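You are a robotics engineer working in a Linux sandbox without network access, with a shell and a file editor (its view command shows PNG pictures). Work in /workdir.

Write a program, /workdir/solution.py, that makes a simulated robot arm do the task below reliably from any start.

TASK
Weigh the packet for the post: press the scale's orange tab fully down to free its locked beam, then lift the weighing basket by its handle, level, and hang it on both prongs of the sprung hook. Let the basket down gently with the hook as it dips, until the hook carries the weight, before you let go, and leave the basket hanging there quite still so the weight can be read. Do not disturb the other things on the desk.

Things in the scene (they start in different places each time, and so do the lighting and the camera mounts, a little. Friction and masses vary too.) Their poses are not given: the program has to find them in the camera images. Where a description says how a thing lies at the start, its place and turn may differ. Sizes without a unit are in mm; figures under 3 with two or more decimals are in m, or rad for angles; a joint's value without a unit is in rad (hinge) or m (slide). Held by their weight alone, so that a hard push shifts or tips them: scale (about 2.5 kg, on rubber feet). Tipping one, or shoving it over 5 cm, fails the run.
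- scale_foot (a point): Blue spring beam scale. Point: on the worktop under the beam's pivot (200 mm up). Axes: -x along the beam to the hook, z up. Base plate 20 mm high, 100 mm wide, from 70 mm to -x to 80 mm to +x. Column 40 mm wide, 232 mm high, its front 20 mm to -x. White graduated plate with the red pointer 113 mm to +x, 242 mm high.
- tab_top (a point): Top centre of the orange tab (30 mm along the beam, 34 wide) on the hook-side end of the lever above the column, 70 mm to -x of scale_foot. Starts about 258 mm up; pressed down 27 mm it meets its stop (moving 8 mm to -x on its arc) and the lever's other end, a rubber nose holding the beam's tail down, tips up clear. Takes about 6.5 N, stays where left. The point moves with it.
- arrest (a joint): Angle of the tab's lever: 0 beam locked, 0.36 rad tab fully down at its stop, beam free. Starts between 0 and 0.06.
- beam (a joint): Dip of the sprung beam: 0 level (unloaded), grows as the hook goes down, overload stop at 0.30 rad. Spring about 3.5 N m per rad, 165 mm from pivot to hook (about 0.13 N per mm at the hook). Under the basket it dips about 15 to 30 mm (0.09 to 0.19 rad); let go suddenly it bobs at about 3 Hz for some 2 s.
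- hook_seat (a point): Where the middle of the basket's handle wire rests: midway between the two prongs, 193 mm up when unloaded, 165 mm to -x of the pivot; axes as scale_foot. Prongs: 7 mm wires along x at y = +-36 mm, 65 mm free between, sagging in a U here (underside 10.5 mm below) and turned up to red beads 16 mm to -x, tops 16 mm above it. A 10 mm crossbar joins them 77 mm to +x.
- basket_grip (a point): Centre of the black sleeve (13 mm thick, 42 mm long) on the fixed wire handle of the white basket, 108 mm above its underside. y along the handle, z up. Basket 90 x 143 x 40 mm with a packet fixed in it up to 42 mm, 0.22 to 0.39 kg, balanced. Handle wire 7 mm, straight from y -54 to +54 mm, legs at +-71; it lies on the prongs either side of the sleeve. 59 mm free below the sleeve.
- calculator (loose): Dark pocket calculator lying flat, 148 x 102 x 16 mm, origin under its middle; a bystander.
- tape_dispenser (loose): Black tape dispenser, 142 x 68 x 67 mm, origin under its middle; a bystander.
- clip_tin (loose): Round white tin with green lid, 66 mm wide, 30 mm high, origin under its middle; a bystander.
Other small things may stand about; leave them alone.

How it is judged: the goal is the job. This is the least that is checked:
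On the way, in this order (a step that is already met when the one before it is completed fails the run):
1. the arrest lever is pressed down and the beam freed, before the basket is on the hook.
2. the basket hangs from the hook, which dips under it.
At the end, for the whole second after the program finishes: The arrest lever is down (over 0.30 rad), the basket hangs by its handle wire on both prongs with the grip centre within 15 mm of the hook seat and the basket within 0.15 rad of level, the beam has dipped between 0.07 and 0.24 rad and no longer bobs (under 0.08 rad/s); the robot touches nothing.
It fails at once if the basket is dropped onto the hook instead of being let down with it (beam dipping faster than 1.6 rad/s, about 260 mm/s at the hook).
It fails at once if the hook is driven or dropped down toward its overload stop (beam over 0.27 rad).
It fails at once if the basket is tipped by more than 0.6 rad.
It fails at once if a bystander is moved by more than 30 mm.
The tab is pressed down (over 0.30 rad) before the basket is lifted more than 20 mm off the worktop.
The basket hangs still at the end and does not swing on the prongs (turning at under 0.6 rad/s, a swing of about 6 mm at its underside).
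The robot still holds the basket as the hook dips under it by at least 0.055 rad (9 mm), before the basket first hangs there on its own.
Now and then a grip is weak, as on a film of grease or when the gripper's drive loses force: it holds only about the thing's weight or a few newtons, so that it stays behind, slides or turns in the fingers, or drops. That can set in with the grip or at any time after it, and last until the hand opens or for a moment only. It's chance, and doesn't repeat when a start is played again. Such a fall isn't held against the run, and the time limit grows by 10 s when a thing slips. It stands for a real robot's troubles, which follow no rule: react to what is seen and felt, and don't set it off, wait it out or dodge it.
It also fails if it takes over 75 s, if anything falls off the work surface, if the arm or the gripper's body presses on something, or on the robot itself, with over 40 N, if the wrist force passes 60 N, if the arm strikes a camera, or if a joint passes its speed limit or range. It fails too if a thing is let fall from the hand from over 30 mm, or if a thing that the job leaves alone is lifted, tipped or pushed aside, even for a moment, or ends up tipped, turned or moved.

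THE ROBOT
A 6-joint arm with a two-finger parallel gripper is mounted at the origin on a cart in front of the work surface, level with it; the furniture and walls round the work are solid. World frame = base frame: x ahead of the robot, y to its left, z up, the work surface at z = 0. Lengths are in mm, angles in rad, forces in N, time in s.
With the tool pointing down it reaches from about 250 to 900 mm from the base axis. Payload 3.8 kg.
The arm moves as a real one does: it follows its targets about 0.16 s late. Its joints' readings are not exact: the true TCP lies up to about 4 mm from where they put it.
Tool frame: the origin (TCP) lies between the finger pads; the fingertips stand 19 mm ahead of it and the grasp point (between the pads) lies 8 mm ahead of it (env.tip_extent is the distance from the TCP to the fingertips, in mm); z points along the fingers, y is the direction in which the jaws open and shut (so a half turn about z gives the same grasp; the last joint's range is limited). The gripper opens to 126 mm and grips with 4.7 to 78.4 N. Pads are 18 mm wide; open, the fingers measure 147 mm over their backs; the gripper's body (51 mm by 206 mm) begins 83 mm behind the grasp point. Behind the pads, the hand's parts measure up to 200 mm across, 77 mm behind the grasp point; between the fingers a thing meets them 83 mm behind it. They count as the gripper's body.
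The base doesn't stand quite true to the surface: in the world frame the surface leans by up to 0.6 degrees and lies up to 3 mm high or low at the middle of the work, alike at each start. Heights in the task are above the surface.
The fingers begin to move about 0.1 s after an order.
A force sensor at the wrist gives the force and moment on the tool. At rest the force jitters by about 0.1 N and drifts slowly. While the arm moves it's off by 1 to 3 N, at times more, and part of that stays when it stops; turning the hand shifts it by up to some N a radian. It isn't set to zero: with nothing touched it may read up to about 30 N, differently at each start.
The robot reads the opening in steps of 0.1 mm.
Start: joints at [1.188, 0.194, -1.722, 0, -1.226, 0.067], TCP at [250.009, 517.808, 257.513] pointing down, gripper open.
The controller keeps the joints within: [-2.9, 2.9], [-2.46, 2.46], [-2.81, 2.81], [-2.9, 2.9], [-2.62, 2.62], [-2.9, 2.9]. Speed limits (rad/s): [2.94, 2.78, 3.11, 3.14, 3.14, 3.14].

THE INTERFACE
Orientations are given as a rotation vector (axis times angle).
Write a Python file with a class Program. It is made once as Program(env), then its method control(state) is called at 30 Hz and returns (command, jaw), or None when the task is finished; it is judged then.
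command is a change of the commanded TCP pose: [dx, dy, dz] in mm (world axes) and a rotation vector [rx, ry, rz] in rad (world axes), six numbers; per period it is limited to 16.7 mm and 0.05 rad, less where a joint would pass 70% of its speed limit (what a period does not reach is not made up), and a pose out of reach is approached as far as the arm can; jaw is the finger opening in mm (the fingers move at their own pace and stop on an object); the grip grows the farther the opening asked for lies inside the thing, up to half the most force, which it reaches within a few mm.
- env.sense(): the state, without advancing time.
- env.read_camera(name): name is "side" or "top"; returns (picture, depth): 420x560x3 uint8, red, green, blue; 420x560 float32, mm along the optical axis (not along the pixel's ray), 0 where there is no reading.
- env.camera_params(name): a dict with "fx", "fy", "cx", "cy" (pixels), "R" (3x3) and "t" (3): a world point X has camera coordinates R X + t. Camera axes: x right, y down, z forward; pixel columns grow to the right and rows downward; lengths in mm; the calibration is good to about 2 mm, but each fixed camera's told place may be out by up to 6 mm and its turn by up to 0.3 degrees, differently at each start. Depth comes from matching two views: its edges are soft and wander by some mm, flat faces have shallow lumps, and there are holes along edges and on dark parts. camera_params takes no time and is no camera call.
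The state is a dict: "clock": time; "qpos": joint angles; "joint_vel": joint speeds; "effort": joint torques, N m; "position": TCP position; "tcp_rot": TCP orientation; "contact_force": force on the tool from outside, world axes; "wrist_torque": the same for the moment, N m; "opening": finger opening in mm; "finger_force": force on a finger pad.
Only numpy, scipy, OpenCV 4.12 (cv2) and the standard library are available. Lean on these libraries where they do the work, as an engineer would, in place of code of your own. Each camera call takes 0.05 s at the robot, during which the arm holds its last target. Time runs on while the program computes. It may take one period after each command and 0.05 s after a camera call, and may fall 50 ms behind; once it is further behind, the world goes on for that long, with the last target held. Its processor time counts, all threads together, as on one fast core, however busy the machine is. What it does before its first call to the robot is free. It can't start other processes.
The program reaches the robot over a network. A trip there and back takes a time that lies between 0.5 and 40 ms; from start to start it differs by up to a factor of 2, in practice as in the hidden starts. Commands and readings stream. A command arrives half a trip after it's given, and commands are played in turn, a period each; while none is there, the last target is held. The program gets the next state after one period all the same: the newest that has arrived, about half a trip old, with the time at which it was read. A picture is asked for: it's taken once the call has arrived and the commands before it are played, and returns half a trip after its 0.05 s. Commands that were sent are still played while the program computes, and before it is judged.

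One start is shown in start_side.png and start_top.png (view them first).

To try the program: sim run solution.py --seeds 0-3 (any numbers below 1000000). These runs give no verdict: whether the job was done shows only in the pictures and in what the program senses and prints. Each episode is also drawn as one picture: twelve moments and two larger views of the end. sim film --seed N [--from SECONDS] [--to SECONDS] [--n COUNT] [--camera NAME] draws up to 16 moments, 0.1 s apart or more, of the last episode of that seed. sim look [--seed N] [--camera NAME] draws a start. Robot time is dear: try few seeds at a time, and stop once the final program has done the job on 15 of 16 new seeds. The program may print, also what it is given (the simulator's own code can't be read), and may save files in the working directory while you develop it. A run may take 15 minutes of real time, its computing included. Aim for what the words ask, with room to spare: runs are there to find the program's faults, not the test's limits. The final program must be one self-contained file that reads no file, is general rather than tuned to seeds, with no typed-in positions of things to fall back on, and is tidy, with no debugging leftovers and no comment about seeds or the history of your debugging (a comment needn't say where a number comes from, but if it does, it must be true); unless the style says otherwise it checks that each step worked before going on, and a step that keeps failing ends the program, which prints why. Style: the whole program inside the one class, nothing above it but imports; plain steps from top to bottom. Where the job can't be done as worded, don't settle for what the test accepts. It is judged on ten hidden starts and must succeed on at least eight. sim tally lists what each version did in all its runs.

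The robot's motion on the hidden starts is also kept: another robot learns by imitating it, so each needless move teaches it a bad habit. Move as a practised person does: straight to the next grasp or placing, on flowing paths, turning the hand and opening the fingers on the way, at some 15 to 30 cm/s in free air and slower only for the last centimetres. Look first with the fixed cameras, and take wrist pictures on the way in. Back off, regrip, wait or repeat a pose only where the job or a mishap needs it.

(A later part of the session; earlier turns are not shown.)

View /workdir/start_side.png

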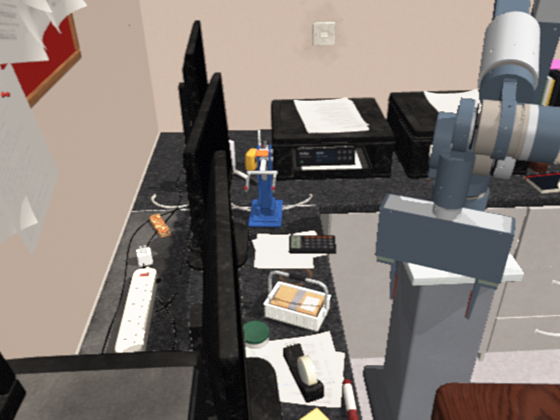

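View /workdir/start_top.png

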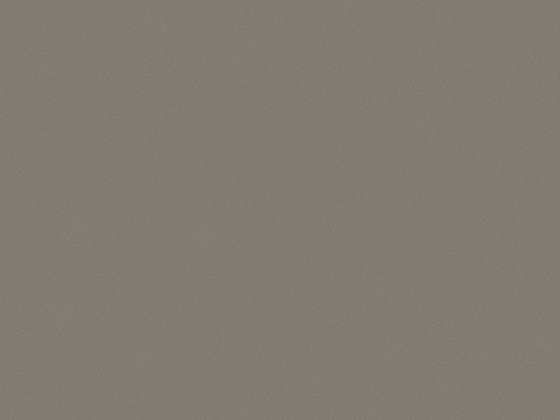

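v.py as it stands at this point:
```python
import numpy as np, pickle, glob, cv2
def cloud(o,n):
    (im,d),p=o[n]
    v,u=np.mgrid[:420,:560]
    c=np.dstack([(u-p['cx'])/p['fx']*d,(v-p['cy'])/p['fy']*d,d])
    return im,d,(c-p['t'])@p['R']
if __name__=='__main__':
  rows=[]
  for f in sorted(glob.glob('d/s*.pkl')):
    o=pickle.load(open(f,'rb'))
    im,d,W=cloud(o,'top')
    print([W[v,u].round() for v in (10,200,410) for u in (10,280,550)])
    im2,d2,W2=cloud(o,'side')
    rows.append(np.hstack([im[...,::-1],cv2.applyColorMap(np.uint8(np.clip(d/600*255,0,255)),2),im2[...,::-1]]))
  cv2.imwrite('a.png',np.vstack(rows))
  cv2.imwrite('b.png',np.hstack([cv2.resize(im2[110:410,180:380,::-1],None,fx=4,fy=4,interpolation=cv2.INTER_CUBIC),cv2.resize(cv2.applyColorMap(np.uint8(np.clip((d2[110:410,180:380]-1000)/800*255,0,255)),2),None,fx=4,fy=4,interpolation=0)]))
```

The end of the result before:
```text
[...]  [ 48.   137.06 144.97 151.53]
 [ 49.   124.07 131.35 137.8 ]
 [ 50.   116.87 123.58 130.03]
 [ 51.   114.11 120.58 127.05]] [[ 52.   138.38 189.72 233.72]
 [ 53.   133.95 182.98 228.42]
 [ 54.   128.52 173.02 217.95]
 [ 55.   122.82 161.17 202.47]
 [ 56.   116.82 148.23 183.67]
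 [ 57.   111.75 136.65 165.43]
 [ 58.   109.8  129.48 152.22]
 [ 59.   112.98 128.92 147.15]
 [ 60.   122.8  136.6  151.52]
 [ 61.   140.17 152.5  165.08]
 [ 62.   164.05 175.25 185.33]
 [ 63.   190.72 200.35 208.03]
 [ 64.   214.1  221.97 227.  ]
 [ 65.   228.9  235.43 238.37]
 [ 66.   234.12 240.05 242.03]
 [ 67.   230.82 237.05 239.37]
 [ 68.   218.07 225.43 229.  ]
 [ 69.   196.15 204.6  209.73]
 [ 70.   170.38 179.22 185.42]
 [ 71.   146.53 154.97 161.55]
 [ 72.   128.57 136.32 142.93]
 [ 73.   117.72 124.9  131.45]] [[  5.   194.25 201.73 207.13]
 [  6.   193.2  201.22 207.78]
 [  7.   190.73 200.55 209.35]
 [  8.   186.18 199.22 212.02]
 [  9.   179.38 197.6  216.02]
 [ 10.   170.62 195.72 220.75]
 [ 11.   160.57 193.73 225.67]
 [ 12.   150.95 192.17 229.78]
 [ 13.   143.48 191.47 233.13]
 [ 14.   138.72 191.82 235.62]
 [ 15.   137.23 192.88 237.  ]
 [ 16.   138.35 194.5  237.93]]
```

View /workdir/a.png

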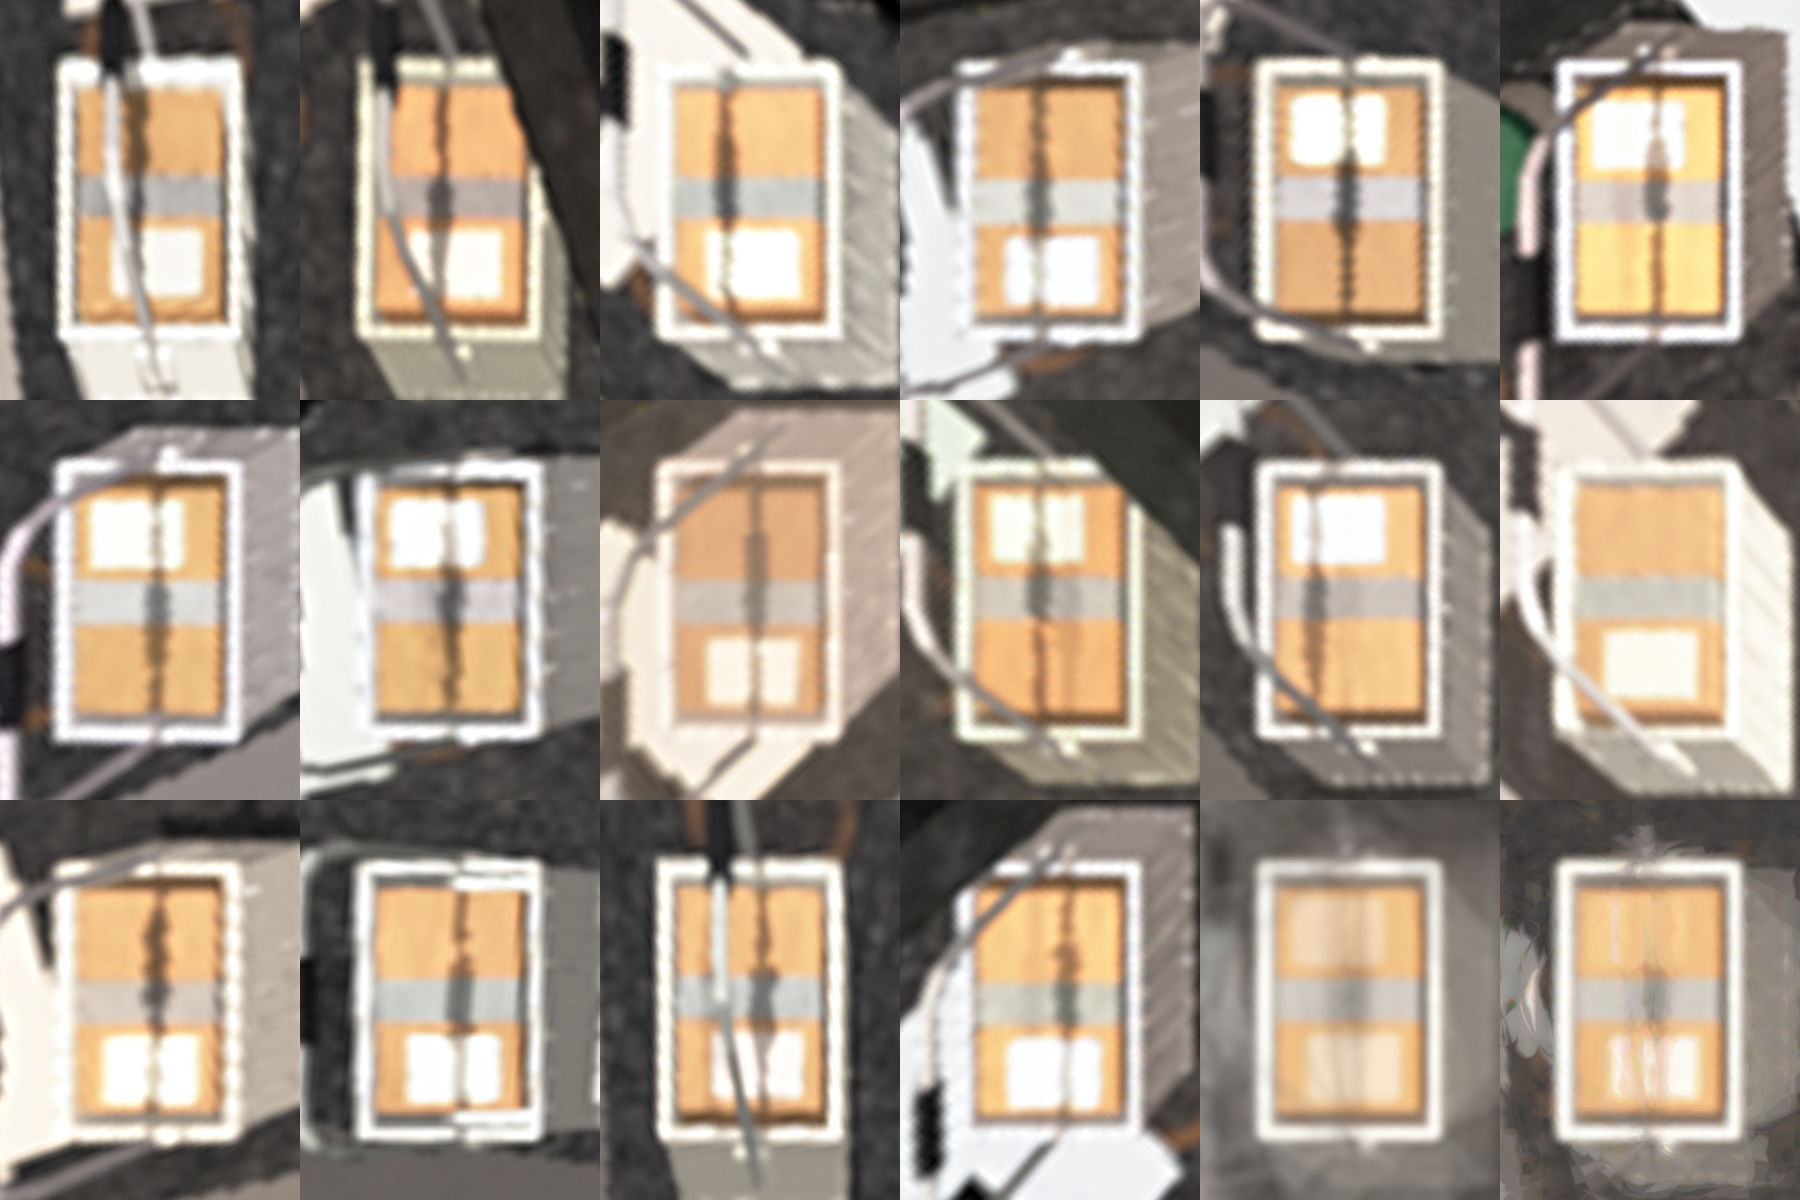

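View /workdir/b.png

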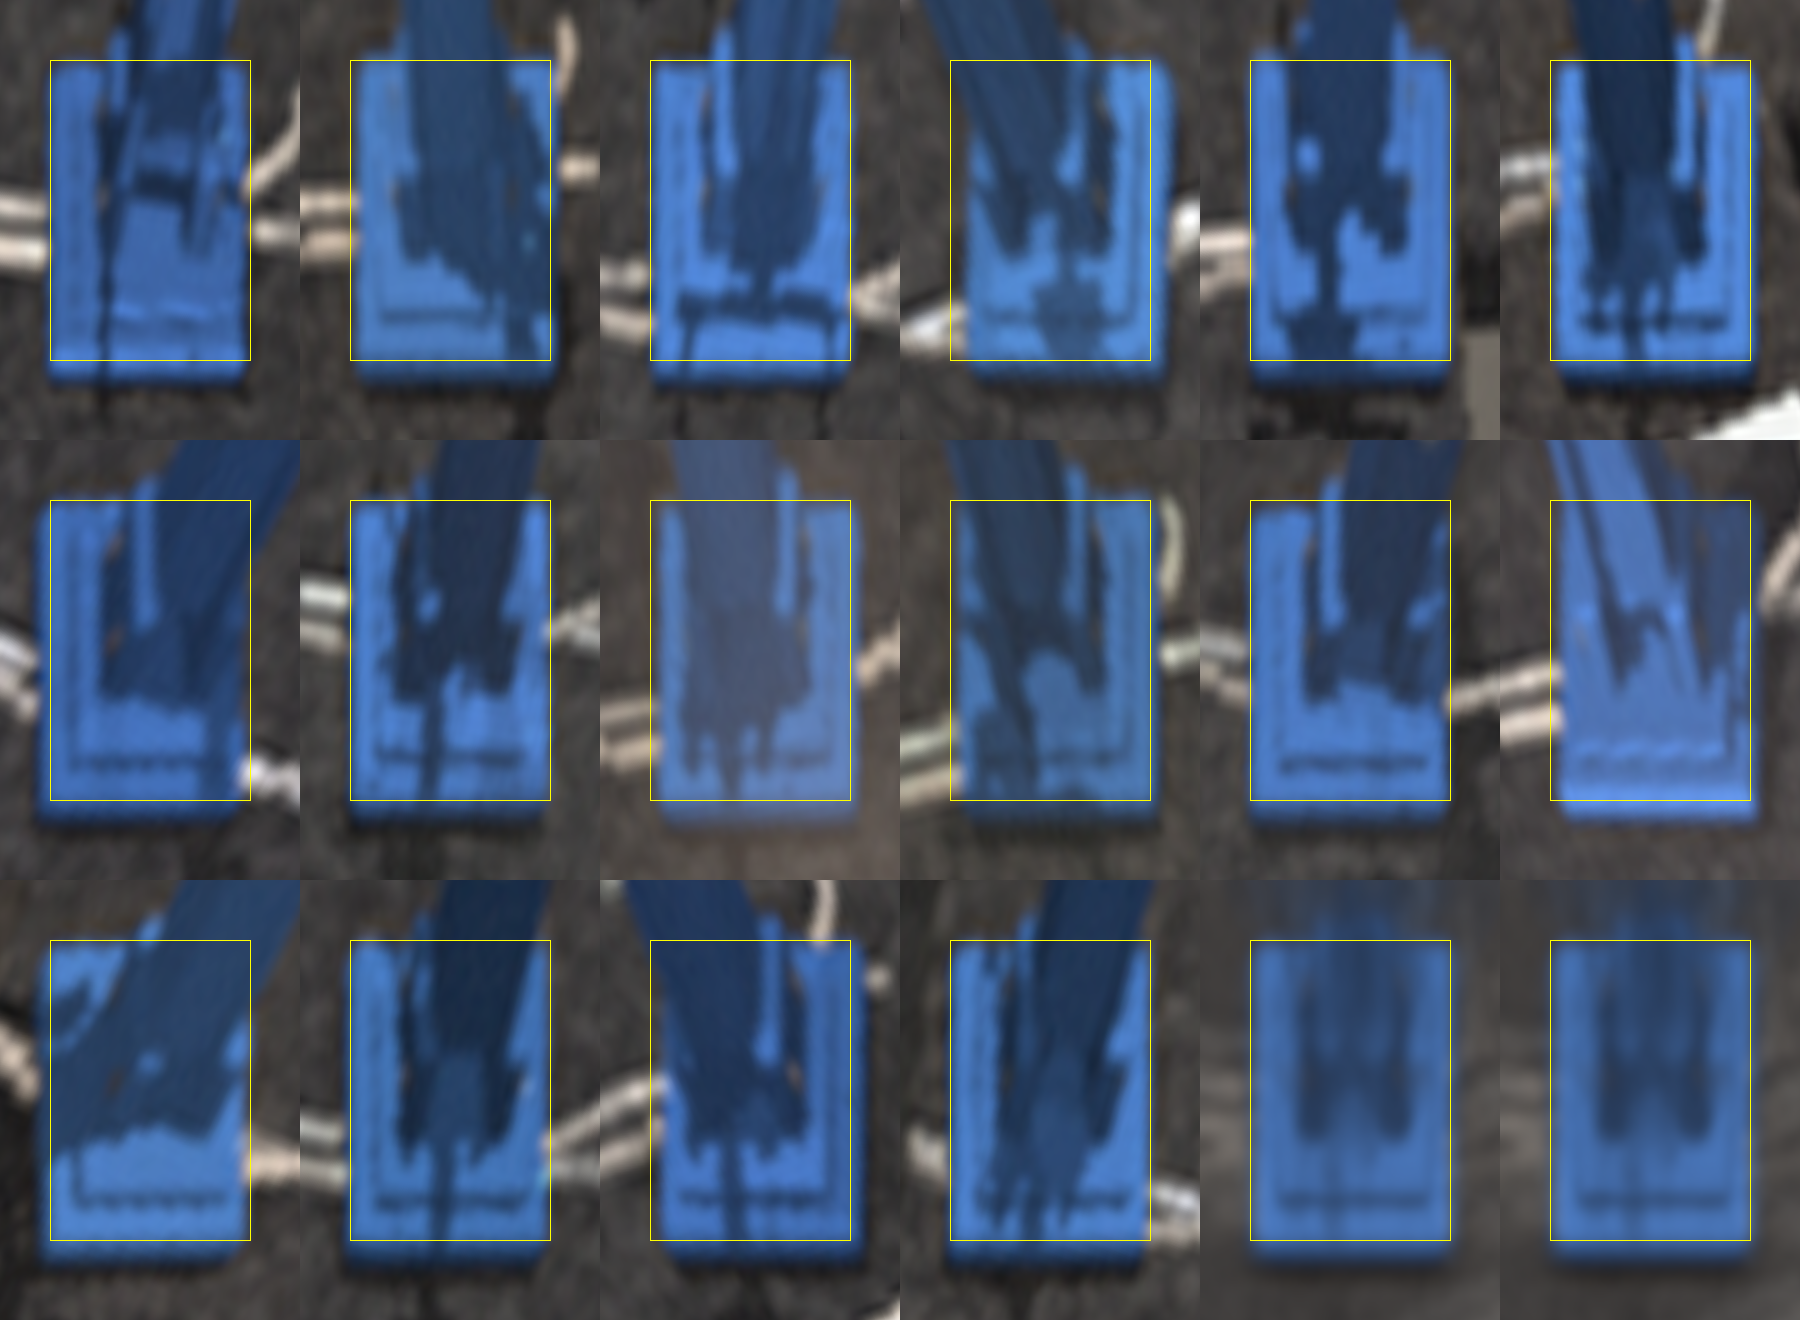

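```bash
cd /workdir; cat > t2.py <<'E'
from v import *
from scipy.spatial.transform import Rotation as Ro
np.set_printoptions(precision=0,suppress=True,linewidth=200)
A=[];G=[]
for f in sorted(glob.glob('d/a*.pkl')):
    o=pickle.load(open(f,'rb'));im,d,W=cloud(o,'side');P=W[d>0];A.append(P);p=o['side'][1]
    k=(P[:,2]>280)&(P[:,2]<480)&(P[:,0]>560)&(P[:,0]<800)
    print(f,np.array([np.percentile(P[k&(abs(P[:,1]-y)<25),0],3) if (k&(abs(P[:,1]-y)<25)).any() else 0 for y in range(-300,500,50)]))
    st=o['st'];R=Ro.from_rotvec(st['tcp_rot']).as_matrix()
    gz,gy=np.mgrid[-200:40:.5,-130:130:.5]
    X=np.dstack([0*gy+25.5,gy,gz])@R.T+st['position'];c=X@p['R'].T+p['t']
    G.append(cv2.remap(im,np.float32(c[...,0]/c[...,2]*p['fx']+p['cx']),np.float32(c[...,1]/c[...,2]*p['fy']+p['cy']),cv2.INTER_CUBIC)[...,::-1].copy())
P=np.vstack(A);out=[]
for y in (-200,-70,50,200,320):
    Q=P[abs(P[:,1]-y)<30];H=np.histogram2d(Q[:,2],Q[:,0],bins=[np.arange(-20,480,2),np.arange(450,800,2)])[0][::-1]
    I=cv2.cvtColor(cv2.resize(np.uint8(np.clip(np.log1p(H)*60,0,255)),None,fx=2,fy=2,interpolation=0),8)
    for x in range(500,800,50): cv2.line(I,(x-450,0),(x-450,500),(0,120,0));cv2.putText(I,str(x),(x-450,12),0,.4,(0,255,255))
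    for z in range(0,480,100): cv2.line(I,(0,478-z),(350,478-z),(0,120,0))
    out.append(I)
cv2.imwrite('a.png',np.hstack(out))
M=np.uint8(np.mean(G,0))
for I in (M,G[0],G[1]):
  for z in range(-200,40,20): cv2.line(I,(0,2*(z+200)),(20,2*(z+200)),(0,255,255));cv2.putText(I,str(z),(0,2*(z+200)),0,.4,(0,255,255))
  cv2.rectangle(I,(54,2*(200-160)),(466,250),(0,255,0))
cv2.imwrite('b.png',np.hstack([M,G[0],G[1]]))
for I in G:
  g=I.astype(float);e=abs(np.diff(g[:,130:190].mean(1),axis=0)).sum(1);e2=abs(np.diff(g[120:220].mean(0),axis=0)).sum(1)
  t,b=(50+e[50:120].argmax())/2-200,(225+e[225:280].argmax())/2-200;l,r=(20+e2[20:90].argmax())/2-130,(430+e2[430:500].argmax())/2-130
  print(t,b,b-t,l,r,r-l)
E
timeout 100 python3 t2.py
```

View /workdir/a.png

View /workdir/b.png

```text
d/a00.pkl [651. 652. 655. 659. 659. 661. 661. 667. 669. 669. 673. 674. 622. 619. 613. 611.]
d/a01.pkl [645. 643. 643. 646. 649. 654. 656. 656. 653. 647. 640. 625. 610. 606. 604. 601.]
d/a02.pkl [643. 642. 643. 646. 649. 652. 655. 657. 659. 664. 664. 617. 605. 604. 601. 597.]
d/a03.pkl [649. 647. 648. 649. 651. 654. 654. 662. 664. 664. 661. 625. 619. 613. 608. 603.]
d/a04.pkl [643. 643. 645. 648. 651. 655. 659. 661. 660. 661. 657. 632. 608. 607. 605. 604.]
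d/a05.pkl [646. 646. 646. 650. 654. 656. 657. 659. 663. 665. 665. 619. 612. 611. 607. 602.]
d/a06.pkl [645. 644. 646. 648. 650. 653. 654. 657. 659. 661. 666. 616. 606. 604. 603. 601.]
d/a07.pkl [647. 645. 646. 650. 651. 655. 657. 660. 652. 651. 662. 630. 608. 607. 604. 602.]
d/a08.pkl [652. 646. 644. 648. 651. 654. 656. 658. 662. 664. 660. 652. 612. 612. 608. 605.]
d/a09.pkl [646. 644. 644. 646. 646. 648. 651. 658. 658. 661. 661. 627. 604. 608. 602. 601.]
d/a10.pkl [653. 650. 650. 652. 656. 659. 660. 662. 664. 666. 669. 672. 618. 610. 610. 608.]
d/a11.pkl [652. 652. 652. 653. 656. 661. 666. 669. 671. 673. 671. 632. 617. 615. 613. 607.]
d/a12.pkl [650. 649. 651. 655. 658. 661. 663. 664. 667. 670. 667. 662. 609. 611. 608. 608.]
d/a13.pkl [660. 647. 648. 651. 655. 658. 660. 665. 666. 668. 669. 635. 614. 615. 609. 603.]
d/a14.pkl [649. 649. 648. 648. 649. 652. 655. 658. 655. 650. 621. 627. 614. 608. 604. 600.]
d/a15.pkl [642. 642. 640. 643. 648. 650. 653. 656. 657. 620. 617. 618. 604. 605. 605. 602.]
-160.0 -75.5 84.5 -103.5 103.0 206.5
-160.0 -75.5 84.5 -103.5 103.0 206.5
-173.0 -76.0 97.0 -106.0 99.5 205.5
-175.0 -80.0 95.0 -101.0 103.5 204.5
-140.5 -82.5 58.0 -105.5 100.5 206.0
-175.0 -82.0 93.0 -103.5 101.0 204.5
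-175.0 -77.5 97.5 -107.5 99.0 206.5
-175.0 -80.5 94.5 -105.0 101.0 206.0
-175.0 -76.5 98.5 -106.5 100.0 206.5
-170.5 -80.5 90.0 -102.5 101.5 204.0
-170.5 -72.5 98.0 -103.0 103.0 206.0
-147.5 -82.5 65.0 -97.0 109.0 206.0
-175.0 -79.5 95.5 -99.5 105.5 205.0
-174.5 -81.5 93.0 -104.0 101.5 205.5
-174.5 -86.0 88.5 -106.0 99.0 205.0
-175.0 -79.0 96.0 -108.5 97.0 205.5
```

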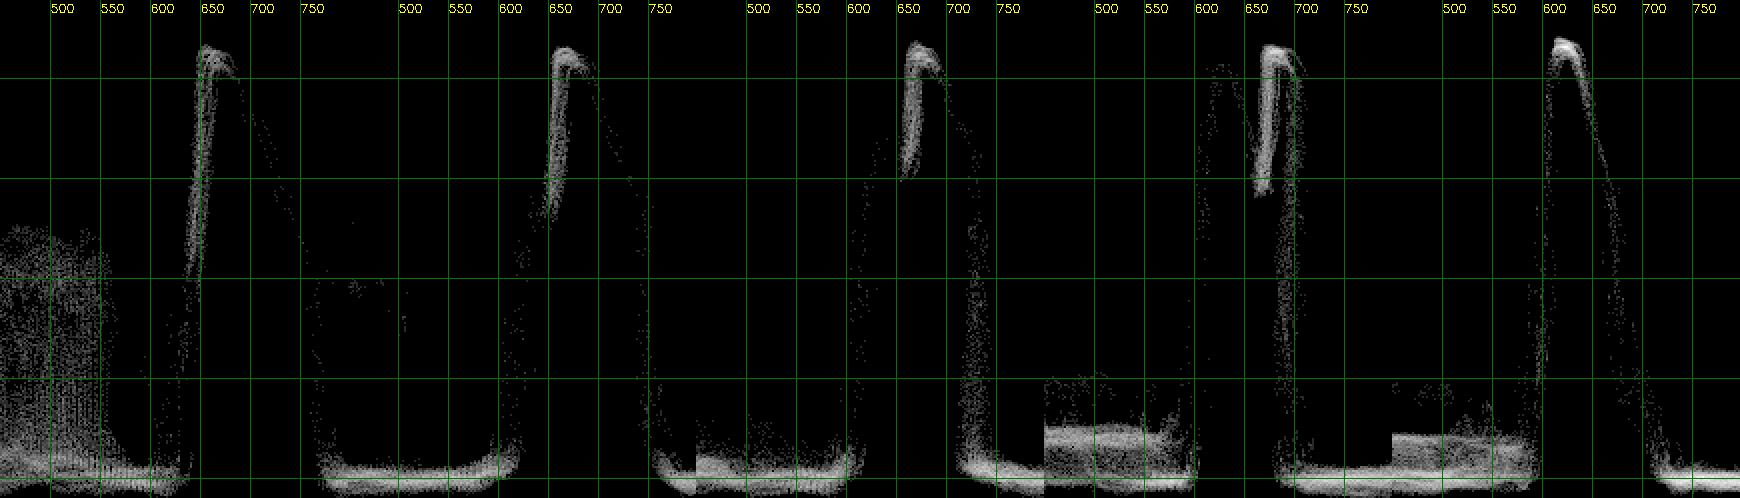

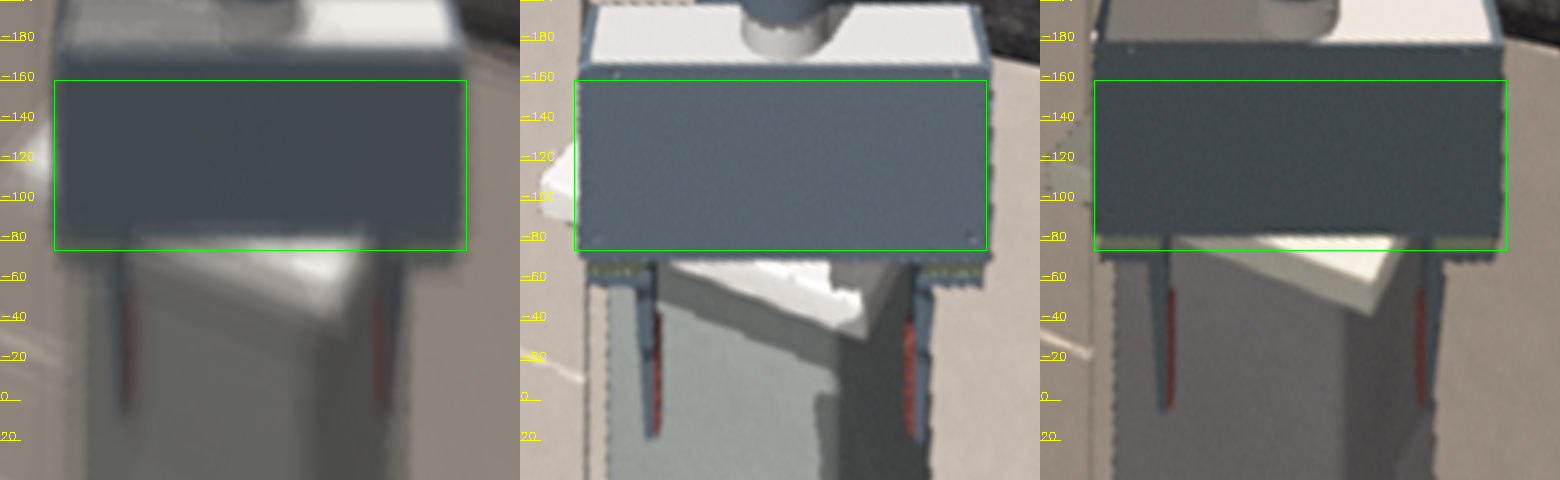

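```bash
cd /workdir; cat > motion.txt <<'E'

    def hand(self, pose):
        return Rotation.from_euler("ZXY", [pose[3], -pose[4], pose[5]]) * Rotation.from_rotvec([np.pi, 0, 0])

    def measured(self):
        hand = Rotation.from_rotvec(self.state["tcp_rot"])
        yaw, a, b = (hand * Rotation.from_rotvec([np.pi, 0, 0])).as_euler("ZXY")
        return np.r_[self.state["position"] + hand.apply([0, 0, 8]), yaw, -a, b]

    def send(self, pose):
        old, new = self.hand(self.pose), self.hand(pose)
        shift = pose[:3] - new.apply([0, 0, 8]) - self.pose[:3] + old.apply([0, 0, 8])
        self.pose = np.array(pose)
        yield np.r_[shift, (new * old.inv()).as_rotvec()], self.jaw

    def hold(self, seconds):
        for _ in range(round(seconds / self.DT)):
            yield from self.send(self.pose)

    def move(self, via, speed=260, start=0, end=0, accel=600):
        via = np.vstack([self.pose, *via])
        k = min(3, len(via) - 1)
        knots = np.r_[np.zeros(k), np.linspace(0, 1, len(via) - k + 1), np.ones(k)]
        path = BSpline(knots, via, k)(np.linspace(0, 1, 300))
        s = np.r_[0, np.cumsum(np.linalg.norm(np.diff(path, axis=0) * [1, 1, 1, 230, 230, 230], axis=1))]
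        done, v = 0.0, start
        while done < s[-1]:
            v = min(speed, v + accel * self.DT, np.sqrt(end ** 2 + 2 * accel * 0.7 * (s[-1] - done)))
            done = min(done + v * self.DT, s[-1])
            yield from self.send(np.array([np.interp(done, s, c) for c in path.T]))
E
cat perc.py motion.txt > cal.py; cat >> cal.py <<'E'

    def job(self):
        import pickle
        self.pose=self.measured(); self.jaw=0; L=[];S=[]
        def rec(g):
            for c in g:
                L.append((self.pose.copy(),dict(self.state))); yield c
        def shot():
            S.append((self.env.read_camera('side'),self.env.camera_params('side'),self.env.sense()))
        shot()
        for p in ([300,350,300,1.3,0,0],[300,350,300,1.3,-.9,0],[300,350,300,1.3,.6,0],[300,350,300,0,0,0],[300,350,300,0,0,-.9],[450,-20,330,0,.3,0]):
            yield from rec(self.move([np.array(p,float)]));yield from rec(self.hold(.6));shot()
        for v,dz in ((15,-20),(30,-30),(60,50)):
            yield from rec(self.move([self.pose+[0,0,dz,0,0,0]],speed=v));yield from rec(self.hold(.6))
        shot();shot()
        pickle.dump((L,S),open('/workdir/d/cal.pkl','wb'))
E
timeout 900 sim run cal.py --seeds 0
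cat > plot.py <<'E'
import numpy as np,cv2
def plot(t,rows,fn,w=1800,h=200):
    out=[]
    for name,Y in rows:
        Y=np.asarray(Y,float).reshape(len(t),-1);I=np.full((h,w,3),255,np.uint8);lo,hi=np.nanmin(Y),np.nanmax(Y)+1e-6
        X=lambda v:(50+(v-t[0])/(t[-1]-t[0])*(w-60))
        for s in np.arange(np.ceil(t[0]),t[-1]): cv2.line(I,(int(X(s)),0),(int(X(s)),h),(220,220,220));cv2.putText(I,'%d'%s,(int(X(s)),h-3),0,.4,(0,0,0))
        st=10**np.floor(np.log10(hi-lo));st=st/2 if (hi-lo)/st<3 else st
        for g in np.arange(np.ceil(lo/st)*st,hi,st):
            y=int(h-10-(g-lo)/(hi-lo)*(h-20));cv2.line(I,(50,y),(w,y),(220,220,220));cv2.putText(I,'%.3g'%g,(0,y+4),0,.4,(0,0,0))
        for y,c in zip(Y.T,[(0,0,255),(0,160,0),(255,0,0),(0,0,0),(200,0,200),(0,200,200)]): cv2.polylines(I,[np.int32(np.c_[X(t),h-10-(y-lo)/(hi-lo)*(h-20)])],False,c,1,cv2.LINE_AA)
        cv2.putText(I,name,(60,14),0,.5,(0,0,0));I[-1]=0;out.append(I)
    cv2.imwrite(fn,np.vstack(out))
E
cat > t3.py <<'E'
import pickle,numpy as np,cv2
from plot import plot
from cal import Program
L,S=pickle.load(open('d/cal.pkl','rb'))
P=Program(None);t=np.array([s['clock'] for _,s in L]);C=np.array([p for p,_ in L]);M=[]
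for _,s in L: P.state=s;M.append(P.measured())
M=np.array(M);g=lambda k:np.array([s[k] for _,s in L])
plot(t,[('pos',M[:,:3]),('err',np.clip((M-C)[:,:3],-4,4)),('F',g('contact_force')-g('contact_force')[0]),('T',g('wrist_torque')-g('wrist_torque')[0]),('open',g('opening')),('qv',g('joint_vel')),('q',g('qpos'))],'a.png')
T=[]
for (im,d),p,st in S[:8]:
    c=p['R']@st['position']+p['t'];u,v=int(c[0]/c[2]*p['fx']+p['cx']),int(c[1]/c[2]*p['fy']+p['cy'])
    T.append(cv2.resize(cv2.getRectSubPix(im,(180,180),(u,v-40))[...,::-1],None,fx=2.6,fy=2.6,interpolation=cv2.INTER_CUBIC))
cv2.imwrite('b.png',np.vstack([np.hstack(T[:4]),np.hstack(T[4:])]))
a,b=S[-1][0][1],S[-2][0][1];k=(a>0)&(b>0);print(np.percentile(abs(a-b)[k],[50,90]),np.std(S[-1][0][0].astype(float)-S[-2][0][0]))
E
timeout 100 python3 t3.py
```

View /workdir/a.png

View /workdir/b.png

```text
seed 0: ran (20.07 s)
  peaks (forces smoothed over 0.04 s; joint_speed as a share of its limit): {'wrist_N': 1.25, 'joint_speed': 0.46}
seed 0 drawn, picture: /workdir/pics/film_17_0.png
1 run
[ 4.24377441 13.56392822] 1.4234605622168783
```

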